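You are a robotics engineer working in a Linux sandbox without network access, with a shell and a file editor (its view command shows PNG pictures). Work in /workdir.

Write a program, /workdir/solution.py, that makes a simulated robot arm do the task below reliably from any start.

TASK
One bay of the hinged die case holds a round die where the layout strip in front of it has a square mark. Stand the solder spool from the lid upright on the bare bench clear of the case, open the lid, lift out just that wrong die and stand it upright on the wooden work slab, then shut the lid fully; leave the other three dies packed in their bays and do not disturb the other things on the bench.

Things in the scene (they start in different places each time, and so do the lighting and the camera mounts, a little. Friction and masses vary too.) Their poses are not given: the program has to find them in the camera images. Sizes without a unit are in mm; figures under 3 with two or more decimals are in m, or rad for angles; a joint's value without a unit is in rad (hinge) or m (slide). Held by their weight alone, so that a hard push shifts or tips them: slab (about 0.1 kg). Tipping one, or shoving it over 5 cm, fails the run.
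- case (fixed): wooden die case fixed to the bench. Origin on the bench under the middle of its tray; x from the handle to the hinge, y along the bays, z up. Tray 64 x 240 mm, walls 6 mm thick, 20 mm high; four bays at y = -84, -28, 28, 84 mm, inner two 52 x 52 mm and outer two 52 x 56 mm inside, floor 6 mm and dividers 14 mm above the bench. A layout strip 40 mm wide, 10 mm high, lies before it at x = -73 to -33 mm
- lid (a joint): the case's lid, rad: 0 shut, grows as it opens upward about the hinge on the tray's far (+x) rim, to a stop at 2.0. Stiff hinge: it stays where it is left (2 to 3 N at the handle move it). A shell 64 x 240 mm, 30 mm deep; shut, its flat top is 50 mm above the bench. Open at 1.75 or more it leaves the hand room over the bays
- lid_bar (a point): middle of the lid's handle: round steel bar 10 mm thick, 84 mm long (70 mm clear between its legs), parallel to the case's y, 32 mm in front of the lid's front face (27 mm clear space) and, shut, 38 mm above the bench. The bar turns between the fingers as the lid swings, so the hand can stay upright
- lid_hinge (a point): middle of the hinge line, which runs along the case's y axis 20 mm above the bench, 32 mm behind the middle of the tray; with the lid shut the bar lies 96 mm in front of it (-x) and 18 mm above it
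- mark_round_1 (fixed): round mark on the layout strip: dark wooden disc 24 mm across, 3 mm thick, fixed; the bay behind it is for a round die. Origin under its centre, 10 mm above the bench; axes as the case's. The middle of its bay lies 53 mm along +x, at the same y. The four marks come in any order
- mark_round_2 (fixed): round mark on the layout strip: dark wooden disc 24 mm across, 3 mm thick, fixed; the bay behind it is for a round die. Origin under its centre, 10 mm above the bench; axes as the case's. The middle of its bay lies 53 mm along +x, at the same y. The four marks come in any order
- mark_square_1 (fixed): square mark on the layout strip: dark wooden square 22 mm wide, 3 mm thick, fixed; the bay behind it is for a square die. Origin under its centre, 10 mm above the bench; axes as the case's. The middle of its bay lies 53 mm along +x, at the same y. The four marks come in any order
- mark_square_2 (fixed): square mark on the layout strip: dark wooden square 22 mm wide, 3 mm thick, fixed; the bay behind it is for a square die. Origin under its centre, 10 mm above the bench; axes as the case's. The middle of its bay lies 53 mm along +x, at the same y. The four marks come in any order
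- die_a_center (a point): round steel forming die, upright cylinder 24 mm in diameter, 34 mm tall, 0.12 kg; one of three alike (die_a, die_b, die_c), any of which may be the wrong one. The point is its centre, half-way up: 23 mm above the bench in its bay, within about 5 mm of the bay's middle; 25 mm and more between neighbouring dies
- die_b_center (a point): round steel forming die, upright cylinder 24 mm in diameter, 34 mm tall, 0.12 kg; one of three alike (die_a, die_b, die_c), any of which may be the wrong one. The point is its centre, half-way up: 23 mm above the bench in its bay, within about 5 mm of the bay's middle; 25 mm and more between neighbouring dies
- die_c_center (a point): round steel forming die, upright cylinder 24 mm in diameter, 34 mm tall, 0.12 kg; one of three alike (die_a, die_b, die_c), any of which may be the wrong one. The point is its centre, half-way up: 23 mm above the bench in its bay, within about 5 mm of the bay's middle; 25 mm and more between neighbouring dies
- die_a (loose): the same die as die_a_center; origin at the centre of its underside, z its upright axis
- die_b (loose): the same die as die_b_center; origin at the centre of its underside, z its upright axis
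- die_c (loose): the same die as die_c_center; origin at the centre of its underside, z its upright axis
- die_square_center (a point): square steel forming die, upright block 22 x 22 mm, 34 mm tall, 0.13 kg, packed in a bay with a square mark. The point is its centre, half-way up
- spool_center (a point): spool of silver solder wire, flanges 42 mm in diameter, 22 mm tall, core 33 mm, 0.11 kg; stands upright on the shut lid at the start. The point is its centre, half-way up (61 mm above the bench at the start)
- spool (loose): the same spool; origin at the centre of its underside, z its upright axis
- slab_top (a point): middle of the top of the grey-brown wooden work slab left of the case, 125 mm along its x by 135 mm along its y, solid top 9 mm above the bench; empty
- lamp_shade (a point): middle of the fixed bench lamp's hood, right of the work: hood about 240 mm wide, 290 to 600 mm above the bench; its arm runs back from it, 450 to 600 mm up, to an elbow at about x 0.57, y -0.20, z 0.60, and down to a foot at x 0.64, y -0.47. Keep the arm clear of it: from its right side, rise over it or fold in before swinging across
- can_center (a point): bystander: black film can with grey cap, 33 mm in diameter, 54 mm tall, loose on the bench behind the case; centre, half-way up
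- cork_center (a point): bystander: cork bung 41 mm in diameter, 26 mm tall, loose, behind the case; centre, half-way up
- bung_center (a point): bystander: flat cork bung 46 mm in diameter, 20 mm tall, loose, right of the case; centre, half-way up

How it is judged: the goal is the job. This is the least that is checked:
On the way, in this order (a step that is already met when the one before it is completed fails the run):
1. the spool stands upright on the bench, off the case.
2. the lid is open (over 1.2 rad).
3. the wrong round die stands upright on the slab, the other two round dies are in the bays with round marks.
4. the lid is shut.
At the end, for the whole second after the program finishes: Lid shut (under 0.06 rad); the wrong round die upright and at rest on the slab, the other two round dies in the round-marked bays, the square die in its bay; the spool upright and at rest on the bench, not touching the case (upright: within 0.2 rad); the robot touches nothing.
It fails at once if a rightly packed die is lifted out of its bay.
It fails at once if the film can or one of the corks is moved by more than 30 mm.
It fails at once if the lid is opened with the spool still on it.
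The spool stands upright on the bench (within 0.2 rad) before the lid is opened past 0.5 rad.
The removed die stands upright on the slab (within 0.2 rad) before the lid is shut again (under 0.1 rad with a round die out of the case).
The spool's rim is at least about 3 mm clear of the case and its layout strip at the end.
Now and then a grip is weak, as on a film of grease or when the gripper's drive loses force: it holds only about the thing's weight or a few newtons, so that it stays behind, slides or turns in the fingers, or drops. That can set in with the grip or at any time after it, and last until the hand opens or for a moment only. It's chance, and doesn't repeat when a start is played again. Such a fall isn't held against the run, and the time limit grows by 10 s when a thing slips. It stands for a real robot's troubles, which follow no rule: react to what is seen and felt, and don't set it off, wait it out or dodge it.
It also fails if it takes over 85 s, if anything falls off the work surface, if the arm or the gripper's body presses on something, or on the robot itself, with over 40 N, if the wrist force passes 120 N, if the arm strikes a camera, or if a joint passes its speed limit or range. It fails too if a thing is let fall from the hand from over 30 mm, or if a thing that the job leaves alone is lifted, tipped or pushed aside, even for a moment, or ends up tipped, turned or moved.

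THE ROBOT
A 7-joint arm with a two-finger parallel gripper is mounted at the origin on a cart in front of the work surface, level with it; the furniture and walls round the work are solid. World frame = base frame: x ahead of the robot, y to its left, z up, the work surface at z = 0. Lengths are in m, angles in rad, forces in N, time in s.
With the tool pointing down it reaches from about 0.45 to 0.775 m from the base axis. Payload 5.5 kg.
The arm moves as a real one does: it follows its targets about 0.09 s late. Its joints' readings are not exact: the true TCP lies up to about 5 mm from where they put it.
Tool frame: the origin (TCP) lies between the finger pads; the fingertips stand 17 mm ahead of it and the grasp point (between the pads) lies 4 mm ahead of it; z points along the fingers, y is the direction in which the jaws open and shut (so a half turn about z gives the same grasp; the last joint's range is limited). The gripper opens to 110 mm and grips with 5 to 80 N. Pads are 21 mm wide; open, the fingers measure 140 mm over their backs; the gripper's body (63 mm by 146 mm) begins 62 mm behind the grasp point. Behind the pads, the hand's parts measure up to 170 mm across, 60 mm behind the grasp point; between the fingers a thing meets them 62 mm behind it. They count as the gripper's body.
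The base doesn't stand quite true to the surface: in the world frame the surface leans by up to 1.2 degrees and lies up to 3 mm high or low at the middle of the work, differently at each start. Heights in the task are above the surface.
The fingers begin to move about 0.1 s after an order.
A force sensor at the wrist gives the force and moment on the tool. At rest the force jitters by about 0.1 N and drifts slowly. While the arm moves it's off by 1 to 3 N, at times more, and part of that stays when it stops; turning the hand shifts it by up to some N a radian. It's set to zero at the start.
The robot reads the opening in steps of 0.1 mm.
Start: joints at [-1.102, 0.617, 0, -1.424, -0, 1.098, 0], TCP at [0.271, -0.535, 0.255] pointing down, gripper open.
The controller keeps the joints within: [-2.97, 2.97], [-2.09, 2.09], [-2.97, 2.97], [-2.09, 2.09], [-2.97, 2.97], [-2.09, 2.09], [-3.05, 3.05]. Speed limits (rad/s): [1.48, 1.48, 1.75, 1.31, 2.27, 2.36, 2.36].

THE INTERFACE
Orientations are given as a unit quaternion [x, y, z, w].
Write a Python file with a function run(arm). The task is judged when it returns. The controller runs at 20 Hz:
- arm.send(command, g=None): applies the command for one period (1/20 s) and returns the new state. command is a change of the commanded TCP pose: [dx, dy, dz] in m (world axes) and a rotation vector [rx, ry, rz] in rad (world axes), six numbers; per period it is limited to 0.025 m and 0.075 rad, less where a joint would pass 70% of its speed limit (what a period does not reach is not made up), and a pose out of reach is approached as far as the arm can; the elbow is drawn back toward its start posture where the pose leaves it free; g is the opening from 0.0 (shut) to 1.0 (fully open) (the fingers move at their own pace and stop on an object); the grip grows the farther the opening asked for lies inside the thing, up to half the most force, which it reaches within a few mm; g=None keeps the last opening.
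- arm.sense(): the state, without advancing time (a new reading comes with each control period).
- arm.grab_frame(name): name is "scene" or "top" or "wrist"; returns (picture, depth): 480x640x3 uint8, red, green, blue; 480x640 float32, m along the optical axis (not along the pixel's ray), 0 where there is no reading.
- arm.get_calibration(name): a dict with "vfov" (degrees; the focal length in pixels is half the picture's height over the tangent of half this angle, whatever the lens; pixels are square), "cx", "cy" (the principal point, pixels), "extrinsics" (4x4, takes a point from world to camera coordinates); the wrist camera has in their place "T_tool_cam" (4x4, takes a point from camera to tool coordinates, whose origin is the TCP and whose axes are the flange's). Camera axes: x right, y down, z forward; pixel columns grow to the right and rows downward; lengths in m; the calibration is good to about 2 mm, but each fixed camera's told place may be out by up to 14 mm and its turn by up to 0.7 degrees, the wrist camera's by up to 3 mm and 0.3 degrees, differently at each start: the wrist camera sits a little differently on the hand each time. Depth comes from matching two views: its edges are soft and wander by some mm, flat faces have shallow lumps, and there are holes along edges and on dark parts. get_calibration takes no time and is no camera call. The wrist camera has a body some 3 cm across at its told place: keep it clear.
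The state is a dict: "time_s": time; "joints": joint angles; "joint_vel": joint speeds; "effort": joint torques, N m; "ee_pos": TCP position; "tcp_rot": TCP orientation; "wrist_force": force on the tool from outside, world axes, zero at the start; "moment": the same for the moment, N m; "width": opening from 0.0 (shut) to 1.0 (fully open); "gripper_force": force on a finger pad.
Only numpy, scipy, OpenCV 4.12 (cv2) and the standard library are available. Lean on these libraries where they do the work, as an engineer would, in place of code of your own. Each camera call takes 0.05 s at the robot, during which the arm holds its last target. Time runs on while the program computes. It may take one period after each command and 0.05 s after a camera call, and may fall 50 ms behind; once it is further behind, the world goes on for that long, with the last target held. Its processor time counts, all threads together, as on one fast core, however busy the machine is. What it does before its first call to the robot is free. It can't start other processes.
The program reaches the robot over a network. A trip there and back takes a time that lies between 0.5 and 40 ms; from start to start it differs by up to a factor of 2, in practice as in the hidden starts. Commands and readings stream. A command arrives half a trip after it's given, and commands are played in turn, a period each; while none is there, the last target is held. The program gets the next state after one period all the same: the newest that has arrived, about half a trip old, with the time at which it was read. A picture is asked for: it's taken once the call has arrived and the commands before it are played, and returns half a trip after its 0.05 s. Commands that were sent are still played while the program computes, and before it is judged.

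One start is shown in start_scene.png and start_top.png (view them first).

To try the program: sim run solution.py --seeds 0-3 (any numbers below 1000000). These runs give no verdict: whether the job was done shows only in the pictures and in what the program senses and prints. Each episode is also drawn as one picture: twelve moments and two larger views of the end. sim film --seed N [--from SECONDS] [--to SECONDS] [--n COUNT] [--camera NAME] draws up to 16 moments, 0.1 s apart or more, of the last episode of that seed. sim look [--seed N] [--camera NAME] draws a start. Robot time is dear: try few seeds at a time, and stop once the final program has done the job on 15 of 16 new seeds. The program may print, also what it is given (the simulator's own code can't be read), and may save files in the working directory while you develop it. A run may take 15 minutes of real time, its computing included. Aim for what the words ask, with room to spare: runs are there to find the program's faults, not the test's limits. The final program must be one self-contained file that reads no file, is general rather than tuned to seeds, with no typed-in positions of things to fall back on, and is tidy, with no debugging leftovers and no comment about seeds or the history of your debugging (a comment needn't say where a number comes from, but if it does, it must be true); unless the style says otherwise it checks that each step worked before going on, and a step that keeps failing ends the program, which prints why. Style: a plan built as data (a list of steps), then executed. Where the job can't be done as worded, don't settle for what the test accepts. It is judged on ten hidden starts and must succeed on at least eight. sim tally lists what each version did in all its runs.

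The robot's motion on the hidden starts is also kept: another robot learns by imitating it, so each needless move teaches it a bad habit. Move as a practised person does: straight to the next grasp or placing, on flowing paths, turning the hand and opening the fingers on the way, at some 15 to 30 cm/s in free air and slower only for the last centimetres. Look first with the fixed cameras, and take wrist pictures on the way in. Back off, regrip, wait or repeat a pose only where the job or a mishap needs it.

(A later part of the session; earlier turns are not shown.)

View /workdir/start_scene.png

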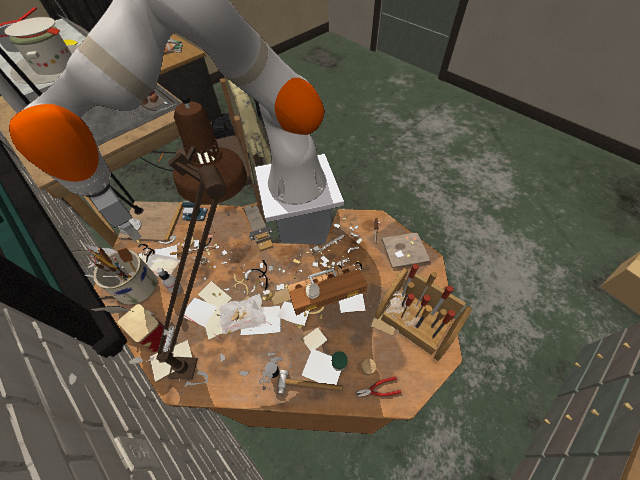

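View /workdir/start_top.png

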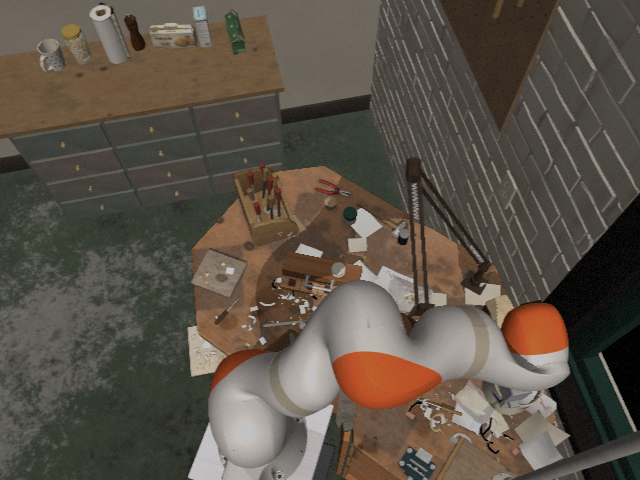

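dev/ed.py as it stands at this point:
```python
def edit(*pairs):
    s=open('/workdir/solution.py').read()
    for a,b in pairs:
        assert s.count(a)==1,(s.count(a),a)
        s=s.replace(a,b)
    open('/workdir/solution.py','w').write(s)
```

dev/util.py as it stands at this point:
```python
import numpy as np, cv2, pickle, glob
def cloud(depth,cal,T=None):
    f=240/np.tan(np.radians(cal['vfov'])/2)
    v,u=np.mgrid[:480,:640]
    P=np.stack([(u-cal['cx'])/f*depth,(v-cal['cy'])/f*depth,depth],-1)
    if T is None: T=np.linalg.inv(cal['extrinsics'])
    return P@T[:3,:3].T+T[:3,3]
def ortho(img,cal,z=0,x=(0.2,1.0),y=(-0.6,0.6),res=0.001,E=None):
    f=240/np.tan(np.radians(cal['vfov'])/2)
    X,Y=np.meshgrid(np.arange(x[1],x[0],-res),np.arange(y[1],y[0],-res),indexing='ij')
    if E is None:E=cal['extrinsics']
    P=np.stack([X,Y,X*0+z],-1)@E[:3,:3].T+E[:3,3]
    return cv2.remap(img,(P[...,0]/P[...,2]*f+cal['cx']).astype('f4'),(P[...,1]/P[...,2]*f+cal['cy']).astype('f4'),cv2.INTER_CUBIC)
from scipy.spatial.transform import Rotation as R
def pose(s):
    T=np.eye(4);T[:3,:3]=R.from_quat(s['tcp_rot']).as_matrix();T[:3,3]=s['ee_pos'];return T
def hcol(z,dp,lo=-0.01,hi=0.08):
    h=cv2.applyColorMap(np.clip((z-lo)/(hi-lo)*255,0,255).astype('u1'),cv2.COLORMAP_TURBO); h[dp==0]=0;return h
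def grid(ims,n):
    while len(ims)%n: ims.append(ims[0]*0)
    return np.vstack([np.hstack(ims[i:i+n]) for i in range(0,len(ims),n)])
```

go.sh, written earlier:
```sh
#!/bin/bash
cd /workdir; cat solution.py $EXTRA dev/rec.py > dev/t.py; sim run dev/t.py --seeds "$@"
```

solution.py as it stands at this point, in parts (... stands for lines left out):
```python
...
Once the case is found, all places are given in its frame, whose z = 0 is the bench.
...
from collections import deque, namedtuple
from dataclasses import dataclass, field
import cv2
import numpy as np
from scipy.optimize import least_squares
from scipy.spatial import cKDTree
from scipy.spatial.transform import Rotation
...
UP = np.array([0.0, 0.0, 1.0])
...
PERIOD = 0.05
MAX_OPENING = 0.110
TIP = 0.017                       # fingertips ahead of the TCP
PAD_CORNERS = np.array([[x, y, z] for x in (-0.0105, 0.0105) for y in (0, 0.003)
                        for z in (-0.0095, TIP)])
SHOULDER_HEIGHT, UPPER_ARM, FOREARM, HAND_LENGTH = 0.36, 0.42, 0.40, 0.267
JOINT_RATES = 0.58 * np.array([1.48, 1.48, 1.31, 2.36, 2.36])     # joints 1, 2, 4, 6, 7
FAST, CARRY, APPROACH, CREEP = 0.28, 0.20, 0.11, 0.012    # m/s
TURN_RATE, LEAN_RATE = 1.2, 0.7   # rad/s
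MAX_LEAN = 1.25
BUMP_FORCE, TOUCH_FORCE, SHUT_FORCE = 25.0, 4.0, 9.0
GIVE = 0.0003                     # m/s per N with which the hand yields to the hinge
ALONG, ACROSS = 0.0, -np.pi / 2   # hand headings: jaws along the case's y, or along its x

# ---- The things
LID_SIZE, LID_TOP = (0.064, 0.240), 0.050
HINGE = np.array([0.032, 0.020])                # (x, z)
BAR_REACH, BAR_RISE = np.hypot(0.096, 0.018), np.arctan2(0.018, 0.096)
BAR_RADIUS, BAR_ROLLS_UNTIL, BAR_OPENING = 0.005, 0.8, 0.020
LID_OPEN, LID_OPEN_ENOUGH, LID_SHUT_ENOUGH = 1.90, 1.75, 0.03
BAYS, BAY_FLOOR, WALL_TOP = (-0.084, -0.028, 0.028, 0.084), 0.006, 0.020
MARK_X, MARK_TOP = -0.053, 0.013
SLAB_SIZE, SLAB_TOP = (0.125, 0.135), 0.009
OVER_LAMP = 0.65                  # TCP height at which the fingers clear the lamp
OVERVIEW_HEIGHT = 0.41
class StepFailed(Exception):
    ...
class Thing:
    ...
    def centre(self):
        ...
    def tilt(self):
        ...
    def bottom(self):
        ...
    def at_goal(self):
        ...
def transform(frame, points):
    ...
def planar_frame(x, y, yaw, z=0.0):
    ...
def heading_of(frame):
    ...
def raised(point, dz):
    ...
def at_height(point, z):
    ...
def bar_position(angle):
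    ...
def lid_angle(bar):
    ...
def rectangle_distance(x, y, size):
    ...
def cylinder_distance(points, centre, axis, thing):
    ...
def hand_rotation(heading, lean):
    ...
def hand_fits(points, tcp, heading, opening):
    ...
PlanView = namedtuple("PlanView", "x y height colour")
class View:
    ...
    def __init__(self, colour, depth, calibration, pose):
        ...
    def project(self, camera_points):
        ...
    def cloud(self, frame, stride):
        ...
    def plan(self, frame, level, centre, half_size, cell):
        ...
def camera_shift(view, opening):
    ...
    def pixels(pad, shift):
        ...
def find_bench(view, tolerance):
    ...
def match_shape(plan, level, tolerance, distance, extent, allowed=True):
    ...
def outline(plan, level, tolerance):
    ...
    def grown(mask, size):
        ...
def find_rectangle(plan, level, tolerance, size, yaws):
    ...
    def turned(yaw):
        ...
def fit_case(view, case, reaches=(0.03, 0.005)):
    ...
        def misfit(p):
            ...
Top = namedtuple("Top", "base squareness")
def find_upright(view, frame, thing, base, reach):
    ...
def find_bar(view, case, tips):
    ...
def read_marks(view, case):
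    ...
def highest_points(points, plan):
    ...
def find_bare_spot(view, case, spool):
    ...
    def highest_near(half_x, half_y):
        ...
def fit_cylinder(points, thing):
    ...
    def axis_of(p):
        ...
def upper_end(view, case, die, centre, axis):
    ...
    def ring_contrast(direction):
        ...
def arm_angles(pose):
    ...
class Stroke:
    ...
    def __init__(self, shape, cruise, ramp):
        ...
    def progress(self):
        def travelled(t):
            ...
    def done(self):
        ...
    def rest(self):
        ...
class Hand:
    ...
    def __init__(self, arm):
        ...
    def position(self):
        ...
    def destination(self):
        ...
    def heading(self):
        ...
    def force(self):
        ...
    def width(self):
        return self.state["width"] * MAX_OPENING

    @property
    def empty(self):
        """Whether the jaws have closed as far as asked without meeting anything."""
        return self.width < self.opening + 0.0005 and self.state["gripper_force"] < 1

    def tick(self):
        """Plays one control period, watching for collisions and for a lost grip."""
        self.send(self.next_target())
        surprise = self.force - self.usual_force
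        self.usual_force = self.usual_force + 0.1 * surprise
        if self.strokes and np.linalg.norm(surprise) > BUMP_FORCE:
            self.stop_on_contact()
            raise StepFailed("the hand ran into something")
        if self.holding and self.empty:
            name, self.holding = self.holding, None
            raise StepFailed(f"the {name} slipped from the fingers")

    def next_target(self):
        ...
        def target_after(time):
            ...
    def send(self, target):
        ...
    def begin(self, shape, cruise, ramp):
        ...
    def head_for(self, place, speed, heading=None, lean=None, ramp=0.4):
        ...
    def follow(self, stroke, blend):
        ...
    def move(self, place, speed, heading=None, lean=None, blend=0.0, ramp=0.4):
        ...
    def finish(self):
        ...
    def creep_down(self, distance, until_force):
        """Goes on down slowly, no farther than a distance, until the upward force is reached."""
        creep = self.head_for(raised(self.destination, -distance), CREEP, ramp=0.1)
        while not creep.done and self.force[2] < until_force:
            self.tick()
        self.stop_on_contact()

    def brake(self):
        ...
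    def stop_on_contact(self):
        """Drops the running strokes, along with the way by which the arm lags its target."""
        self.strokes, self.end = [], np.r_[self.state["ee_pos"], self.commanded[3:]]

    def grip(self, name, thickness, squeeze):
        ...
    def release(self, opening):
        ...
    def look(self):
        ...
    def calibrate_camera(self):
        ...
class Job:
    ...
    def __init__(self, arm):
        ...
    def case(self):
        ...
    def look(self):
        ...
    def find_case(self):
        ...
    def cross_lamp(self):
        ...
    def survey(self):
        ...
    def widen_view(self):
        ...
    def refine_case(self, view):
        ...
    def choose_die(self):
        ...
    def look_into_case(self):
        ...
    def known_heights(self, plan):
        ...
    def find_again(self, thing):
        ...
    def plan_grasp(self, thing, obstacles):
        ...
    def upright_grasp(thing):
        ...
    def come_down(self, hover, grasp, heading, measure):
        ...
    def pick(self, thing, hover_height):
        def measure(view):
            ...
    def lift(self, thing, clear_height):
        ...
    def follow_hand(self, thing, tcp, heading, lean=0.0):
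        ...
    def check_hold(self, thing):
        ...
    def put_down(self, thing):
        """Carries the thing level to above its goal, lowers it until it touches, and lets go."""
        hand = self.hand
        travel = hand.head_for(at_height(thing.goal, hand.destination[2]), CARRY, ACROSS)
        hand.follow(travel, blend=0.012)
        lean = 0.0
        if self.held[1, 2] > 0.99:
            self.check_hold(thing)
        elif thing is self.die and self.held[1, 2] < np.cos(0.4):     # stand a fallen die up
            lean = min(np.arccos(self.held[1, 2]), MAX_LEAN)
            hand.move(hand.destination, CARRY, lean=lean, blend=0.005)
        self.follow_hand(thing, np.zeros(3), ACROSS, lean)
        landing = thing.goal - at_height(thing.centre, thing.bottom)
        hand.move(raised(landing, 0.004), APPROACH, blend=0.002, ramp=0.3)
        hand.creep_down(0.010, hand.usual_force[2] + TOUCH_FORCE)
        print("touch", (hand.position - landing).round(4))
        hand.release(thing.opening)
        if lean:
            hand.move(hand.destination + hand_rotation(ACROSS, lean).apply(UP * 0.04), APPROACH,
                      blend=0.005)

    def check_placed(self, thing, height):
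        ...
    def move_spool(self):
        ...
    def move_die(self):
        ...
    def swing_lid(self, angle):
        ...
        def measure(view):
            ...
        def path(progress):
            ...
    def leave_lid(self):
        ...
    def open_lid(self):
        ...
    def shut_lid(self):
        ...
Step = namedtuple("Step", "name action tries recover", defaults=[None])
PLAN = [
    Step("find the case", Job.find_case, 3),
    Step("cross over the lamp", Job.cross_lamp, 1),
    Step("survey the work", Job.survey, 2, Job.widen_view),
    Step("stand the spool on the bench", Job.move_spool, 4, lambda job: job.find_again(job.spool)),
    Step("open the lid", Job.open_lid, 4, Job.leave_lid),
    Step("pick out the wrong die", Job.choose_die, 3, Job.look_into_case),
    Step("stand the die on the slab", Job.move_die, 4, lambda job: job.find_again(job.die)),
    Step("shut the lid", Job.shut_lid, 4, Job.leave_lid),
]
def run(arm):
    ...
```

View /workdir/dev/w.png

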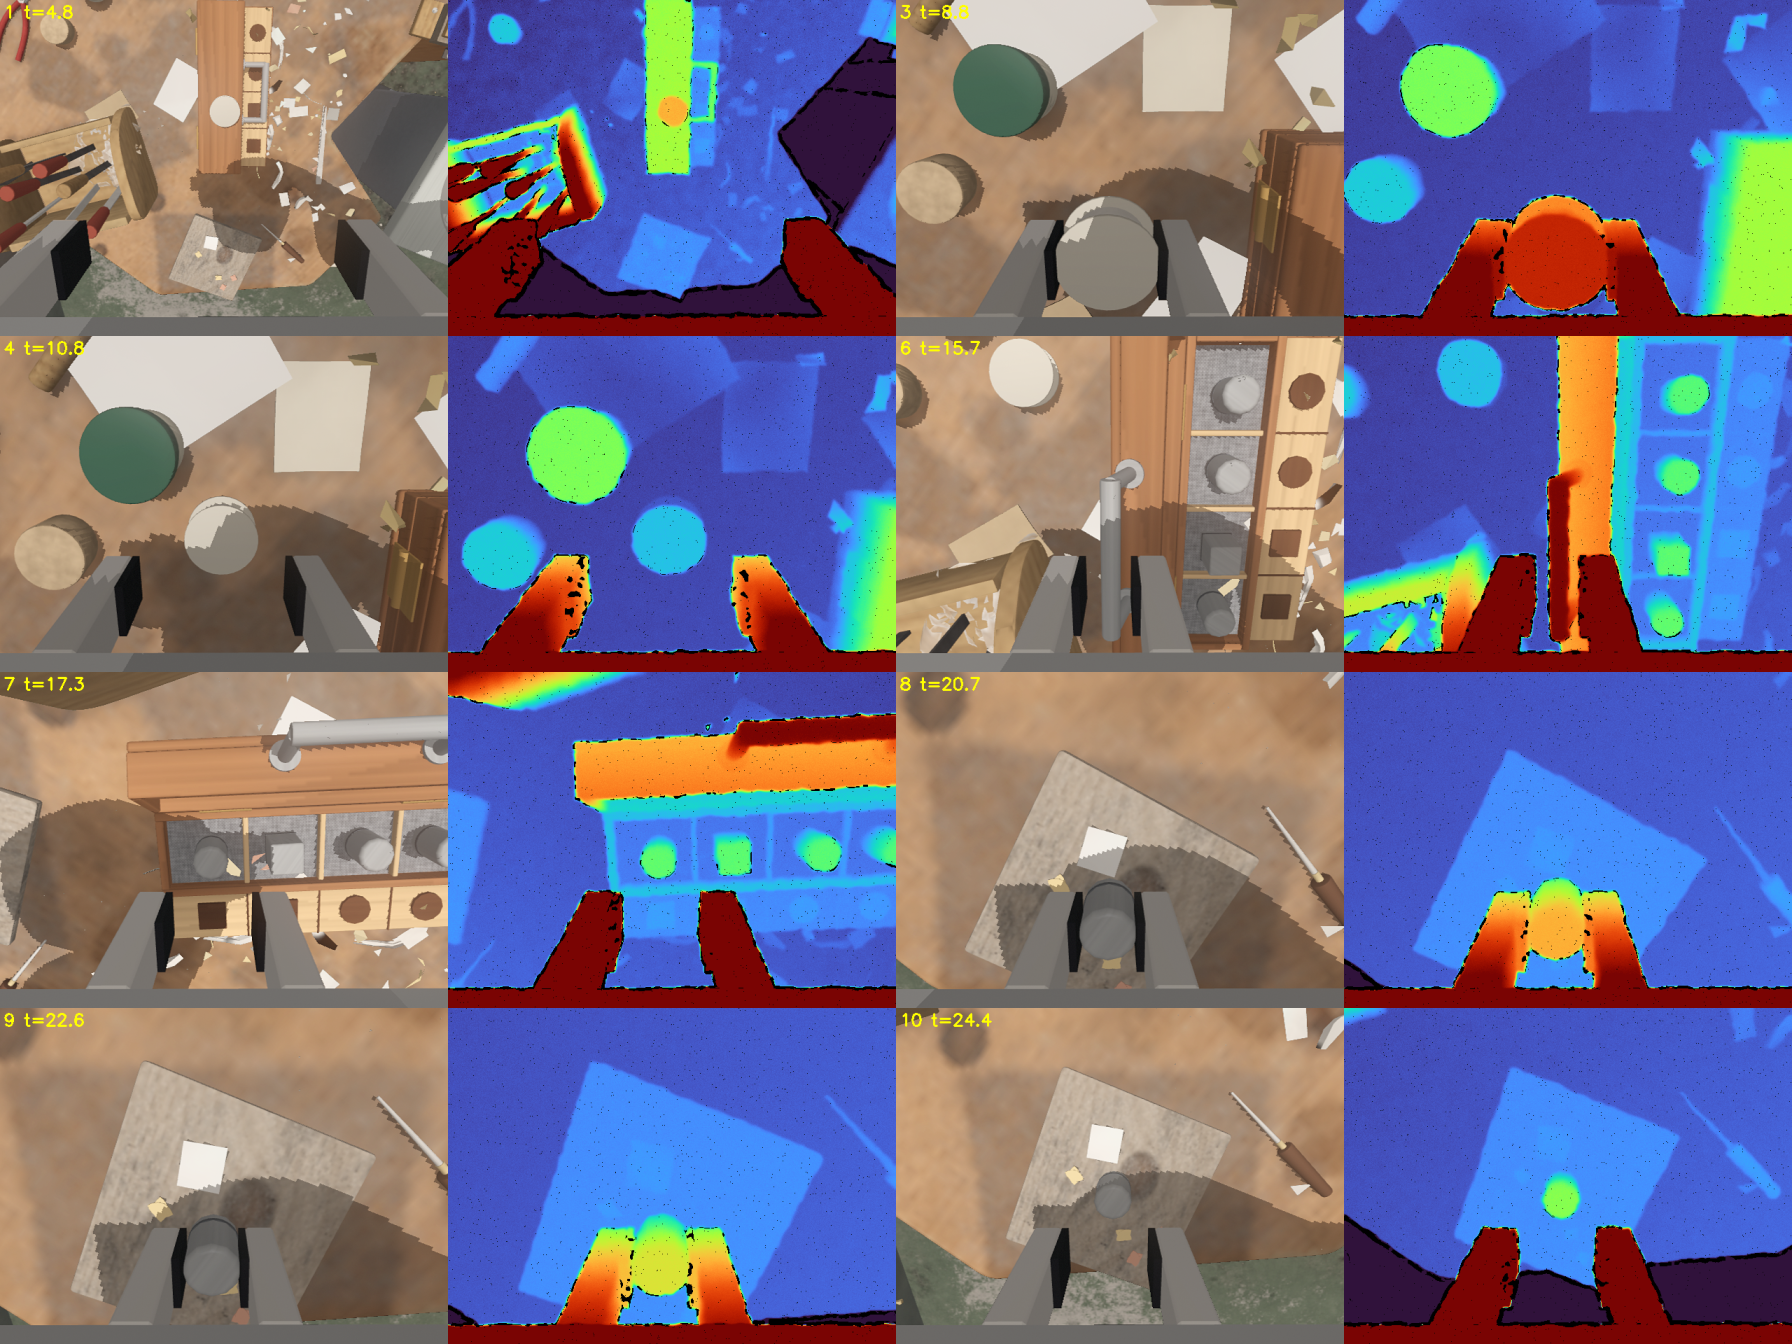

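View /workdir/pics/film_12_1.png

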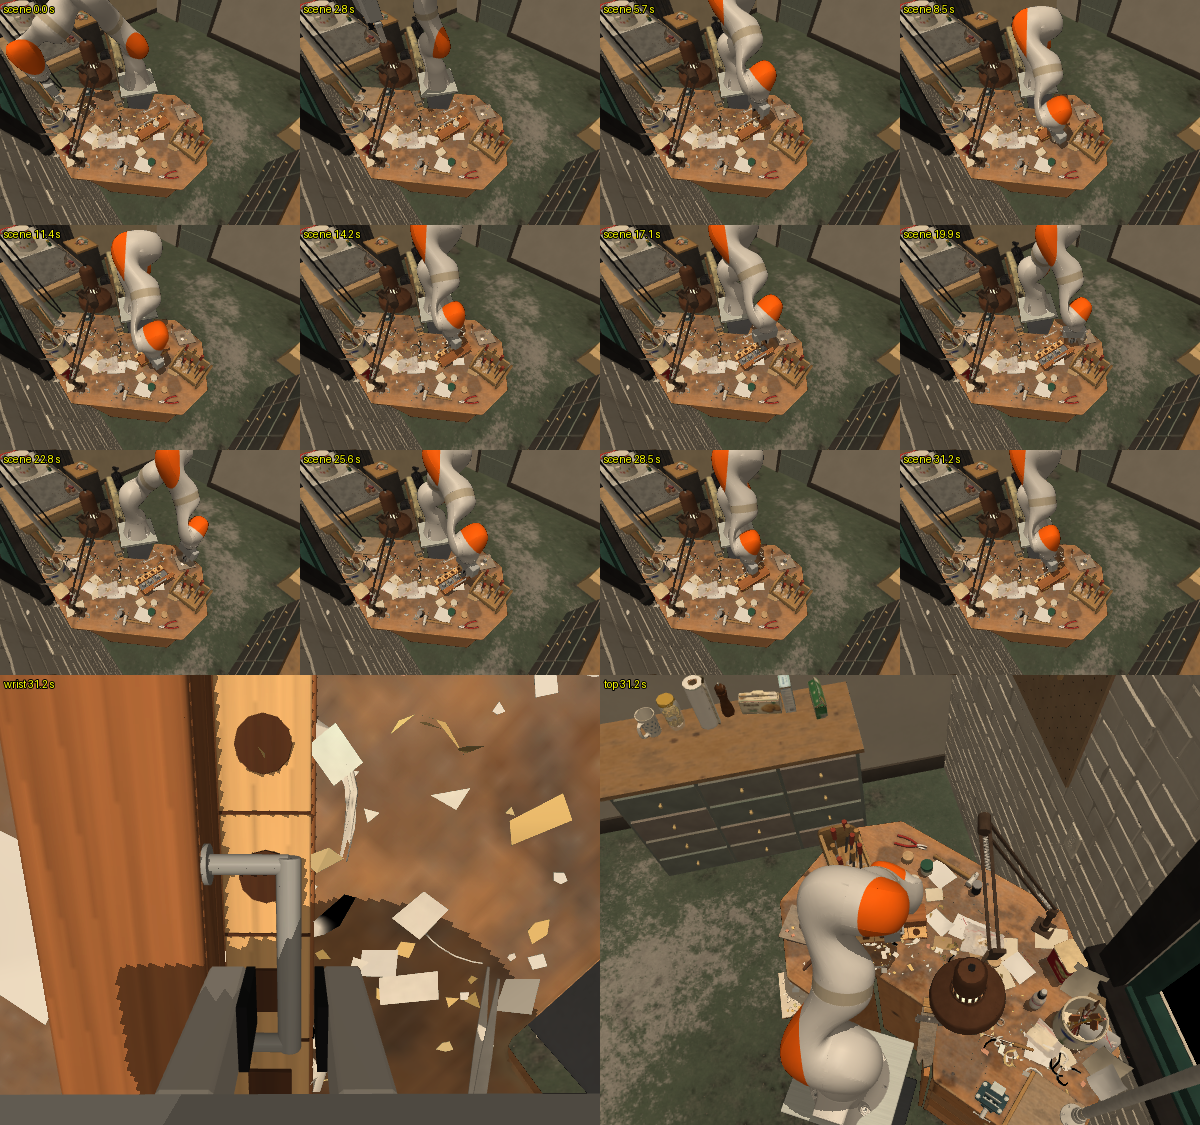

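```bash
cd /workdir/dev; python3 - <<'E'
from ed import edit
edit(
('''    def tick(self):
        """Plays one control period, watching for collisions and for a lost grip."""''','''    def tick(self, expect_contact=False):
        """Plays one control period, watching for collisions and for a lost grip."""'''),
('''        if self.strokes and np.linalg.norm(surprise) > BUMP_FORCE:
''','''        opposed = surprise @ (self.trail[-1] - self.trail[-2])[:3] < 0
        if opposed and np.linalg.norm(surprise) > BUMP_FORCE and not expect_contact:
'''),
('''until_force:
            self.tick()
''','''until_force:
            self.tick(expect_contact=True)
'''),
("25.0, 4.0, 9.0","30.0, 4.0, 9.0"),("0.11, 0.012 ","0.11, 0.010 "),("0.005, 0.8, 0.020","0.005, 1.05, 0.020"),
("raised(landing, 0.004)","raised(landing, 0.003)"),
('''        self.strokes, self.end = [], np.r_[self.state["ee_pos"], self.commanded[3:]]
''','''        self.strokes, self.end = [], np.r_[self.state["ee_pos"], self.commanded[3:]]
        self.send(self.end.copy())
'''),
)
E
cat > clr.py <<'E'
import sys;sys.path.insert(0,'..')
from util import *
from solution import View
from scipy.spatial import cKDTree
for tag in sys.argv[1:]:
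    d=pickle.load(open(f'log_{tag}.pkl','rb'));c=d['cal']['wrist']
    F=[f for f in d['frames'] if f[0]=='wrist'];f=F[1]
    P=View(*f[1],c,pose(f[2])@c['T_tool_cam']).cloud(np.eye(4),2);P=P[(P[:,2]>.022)&(P[:,2]<.3)]
    bar=[l[2]['ee_pos'] for l in d['log'] if l[2]['gripper_force']>5 and l[2]['width']<.12]
    if not bar: continue
    x=bar[len(bar)//4][:2]-bar[0][:2];x/=np.linalg.norm(x);o=bar[0][:2]+.064*x;y=np.array([-x[1],x[0]])
    P=P[~((abs((P[:,:2]-o)@x+.02)<.07)&(abs((P[:,:2]-o)@y)<.135))]
    best={}
    for l in d['log'][95::2]:
        s=l[2];T=pose(s);Q=(P-T[:3,3])@T[:3,:3]
        def box(c,h): return np.linalg.norm(np.maximum(abs(Q-c)-h,0),axis=1).min()
        for n,v in dict(fing=box([0,0,-.02],[.0105,s['width']*.055+.015,.037]),body=box([0,0,-.11],[.032,.085,.054]),cam=box([-.073,0,-.12],[.016]*3),wrist=box([0,0,-.25],[.07,.07,.09])).items():
            if v<best.get(n,(9,))[0]:best[n]=(round(float(v),3),round(s['time_s'],1))
    print(tag,best)
E
python3 clr.py 1455 9446 8703 7758 8966
cat > drop.py <<'E'

_run0=run
def run(arm):
    send=arm.send; st={}
    def s(c,g=None):
        q=arm.sense(); w=q['width']*110
        for key,(lo,hi,delay,n) in DROPS.items():
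            k=st.get(key)
            if k is None and lo<w<hi and q['gripper_force']>15: st[key]=[0,w]
            elif k is not None:
                k[0]+=1
                if delay<=k[0]<delay+n: g=(k[1]+5)/110
        return send(c,g)
    arm.send=s
    _run0(arm)
E
echo "DROPS=dict(spool=(38,43,2,7),bar=(8,11,7,6),die=(21,25,2,7))" > d1.py
echo "DROPS=dict(spool=(38,43,20,3),die=(21,25,28,3))" > d2.py
EXTRA="dev/d1.py dev/drop.py" ./go.sh 5; EXTRA="dev/d2.py dev/drop.py" ./go.sh 6-7
```

```text
1455 {'fing': (0.008, 22.2), 'body': (0.021, 23.8), 'cam': (0.1, 9.6), 'wrist': (0.083, 20.8)}
9446 {'fing': (0.028, 10.4), 'body': (0.023, 25.3), 'cam': (0.041, 18.8), 'wrist': (0.059, 19.8)}
8703 {'fing': (0.04, 10.3), 'body': (0.019, 23.9), 'cam': (0.092, 9.9), 'wrist': (0.071, 20.9)}
7758 {'fing': (0.016, 10.8), 'body': (0.016, 23.5), 'cam': (0.029, 18.9), 'wrist': (0.044, 20.0)}
8966 {'fing': (0.042, 23.6), 'body': (0.018, 20.5), 'cam': (0.083, 22.1), 'wrist': (0.059, 20.6)}
seed 5: ran (39.68 s, 0.28 s of it while the program computed)
  peaks (forces smoothed over 0.04 s; joint_speed as a share of its limit): {'wrist_N': 64.97, 'joint_speed': 0.58}
  printed:
    slab 0.71103656 -0.062 0.288 case [0.53  0.022] 0.14
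    pick [ 0.003  -0.0091  0.05  ] (array([ 0.0036, -0.01  ,  0.0507]), np.float64(0.15))
    8.1 s, stand the spool on the bench: the spool slipped from the fingers
    again 151 0.000520349558588335 [ 0.00446058 -0.00828961  0.06086263] [0.00613944 0.01415705 0.99988094]
      axis [0. 0. 1.]
    pick [ 0.0045 -0.0083  0.0499] (array([ 0.0033, -0.0101,  0.05  ]), np.float64(0.19))
    hold 1173 [-0.   -0.   -0.02] [-0.0004  0.0001 -0.0198] [ 0.016 -0.005  1.   ]
    touch [ 0.0001 -0.0001  0.0007]
    placed [ 0.116 -0.054  0.   ] [ 0.1165 -0.0545  0.0009]
    bar 0.002 [-0.0003  0.      0.0001]
    17.5 s, open the lid: the hand ran into something
    lid 0.692
    bar 0.694 [-0.0003  0.      0.0003]
    lid 1.89
    marks [-1.1   0.82  0.95 -0.98] {1: np.float64(1.33), 2: np.float64(0.19)}
    pick [0.0022 0.0231 0.0061] (array([0.0015, 0.0224, 0.0062]), np.float64(0.15))
    25.3 s, stand the die on the slab: the die slipped from the fingers
    again 200 0.004128976823905578 [-0.07684235 -0.16154687  0.00314735] [-0.87570804  0.02879458  0.48198165]
    again 130 0.003141503242462579 [ 0.01307036 -0.14291943 -0.003975  ] [0.92209105 0.38003022 0.07297351]
    again 46 0.0006001860186754007 [0.00046592 0.0242386  0.02318578] [ 1.77870707e-02 -5.97495513e-04  9.99841619e-01]
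      axis [0. 0. 1.]
    pick [0.0005 0.0242 0.0062] (array([0.0017, 0.0225, 0.0063]), np.float64(0.27))
    hold 358 [-0.     0.    -0.034] [ 0.0004  0.0006 -0.0338] [-0.011 -0.016  1.   ]
    touch [ 0.0001 -0.      0.0002]
    placed [-0.062  0.288  0.009] [-0.0627  0.2882  0.0093]
    bar 1.89 [-0.  0. -0.]
    lid 0.004
    Done.
    log 3552
seed 5 drawn, picture: /workdir/pics/film_13_5.png
1 run
seed 6: ran (45.16 s, 0.17 s of it while the program computed)
  peaks (forces smoothed over 0.04 s; joint_speed as a share of its limit): {'wrist_N': 30.86, 'joint_speed': 0.58}
  printed:
    slab 0.75191313 -0.041999999999999996 0.27999999999999997 case [0.525 0.012] 0.11
    pick [-0.0016 -0.0523  0.0496] (array([-0.002 , -0.0548,  0.0526]), np.float64(0.17))
    8.9 s, stand the spool on the bench: the spool slipped from the fingers
    again 153 0.0005617312943426332 [ 0.1296772  -0.03110449  0.01133182] [0.0045413  0.00786302 0.99995877]
      axis [0. 0. 1.]
    pick [ 0.1297 -0.0311  0.0003] (array([ 0.1292, -0.0334, -0.0005]), np.float64(0.22))
    hold 1199 [-0.   -0.   -0.02] [-0.0002 -0.     -0.019 ] [0.011 0.002 1.   ]
    touch [ 0.0001  0.     -0.    ]
    placed [ 0.116 -0.03   0.   ] [ 0.1164 -0.0309  0.0016]
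    bar -0.003 [-0.0006  0.      0.0001]
    lid 1.891
    marks [-0.97 -0.67  0.58  0.92] {2: np.float64(0.21), 3: np.float64(1.52)}
    pick [0.0039 0.026  0.0065] (array([0.0032, 0.0267, 0.0057]), np.float64(0.17))
    24.2 s, stand the die on the slab: the die slipped from the fingers
    again 79 0.00045058372862276944 [-0.04943595  0.16372623  0.01176119] [-0.01768882 -0.99977368  0.01181927]
      axis [ 0.01768882  0.99977368 -0.01181927]
    touch [ 0.     -0.     -0.0003]
    placed [-0.042  0.28   0.009] [-0.0409  0.2908  0.0081]
    bar 1.897 [-0.0003  0.     -0.0006]
    lid -0.003
    Done.
    log 5056
seed 7: ran (33.65 s, 0.27 s of it while the program computed)
  peaks (forces smoothed over 0.04 s; joint_speed as a share of its limit): {'wrist_N': 22.02, 'joint_speed': 0.58}
  printed:
    slab 0.7232026 -0.038 0.27599999999999997 case [0.524 0.027] 0.12
    pick [-0.0054 -0.0371  0.0494] (array([-0.0054, -0.04  ,  0.0506]), np.float64(0.16))
    9.0 s, stand the spool on the bench: the spool slipped from the fingers
    again 477 0.00209816392106057 [ 0.20753661 -0.15597099 -0.00653726] [0.02386201 0.06663582 0.99749199]
    again 230 0.0023202124924806143 [ 0.02588901 -0.14506819 -0.00494804] [-0.01427783 -0.14576437  0.9892163 ]
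    again 147 0.0005107410652106115 [ 0.11671474 -0.05093451  0.01211619] [-2.92780386e-03 -3.22204020e-04  9.99995662e-01]
      axis [0. 0. 1.]
    bar -0.003 [ 0.0001  0.     -0.    ]
    lid 1.898
    marks [-0.9   0.62  0.74 -1.1 ] {1: np.float64(0.06), 2: np.float64(1.37)}
    pick [ 0.0019 -0.03    0.006 ] (array([ 0.0014, -0.0308,  0.0061]), np.float64(0.06))
    19.7 s, stand the die on the slab: the die slipped from the fingers
    again 62 0.0005174266620406473 [-0.04809219  0.06984144  0.0285842 ] [ 0.13751162 -0.27683604  0.951027  ]
      axis [ 0.13751162 -0.27683604  0.951027  ]
    touch [ 0.0001  0.0001 -0.0023]
    placed [-0.038  0.276  0.009] [-0.0381  0.2802  0.0081]
    bar 1.898 [-0.0002  0.     -0.0003]
    lid -0.006
    Done.
    log 0924
seed 6 drawn, picture: /workdir/pics/film_15_6.png
seed 7 drawn, picture: /workdir/pics/film_15_7.png
2 run
```

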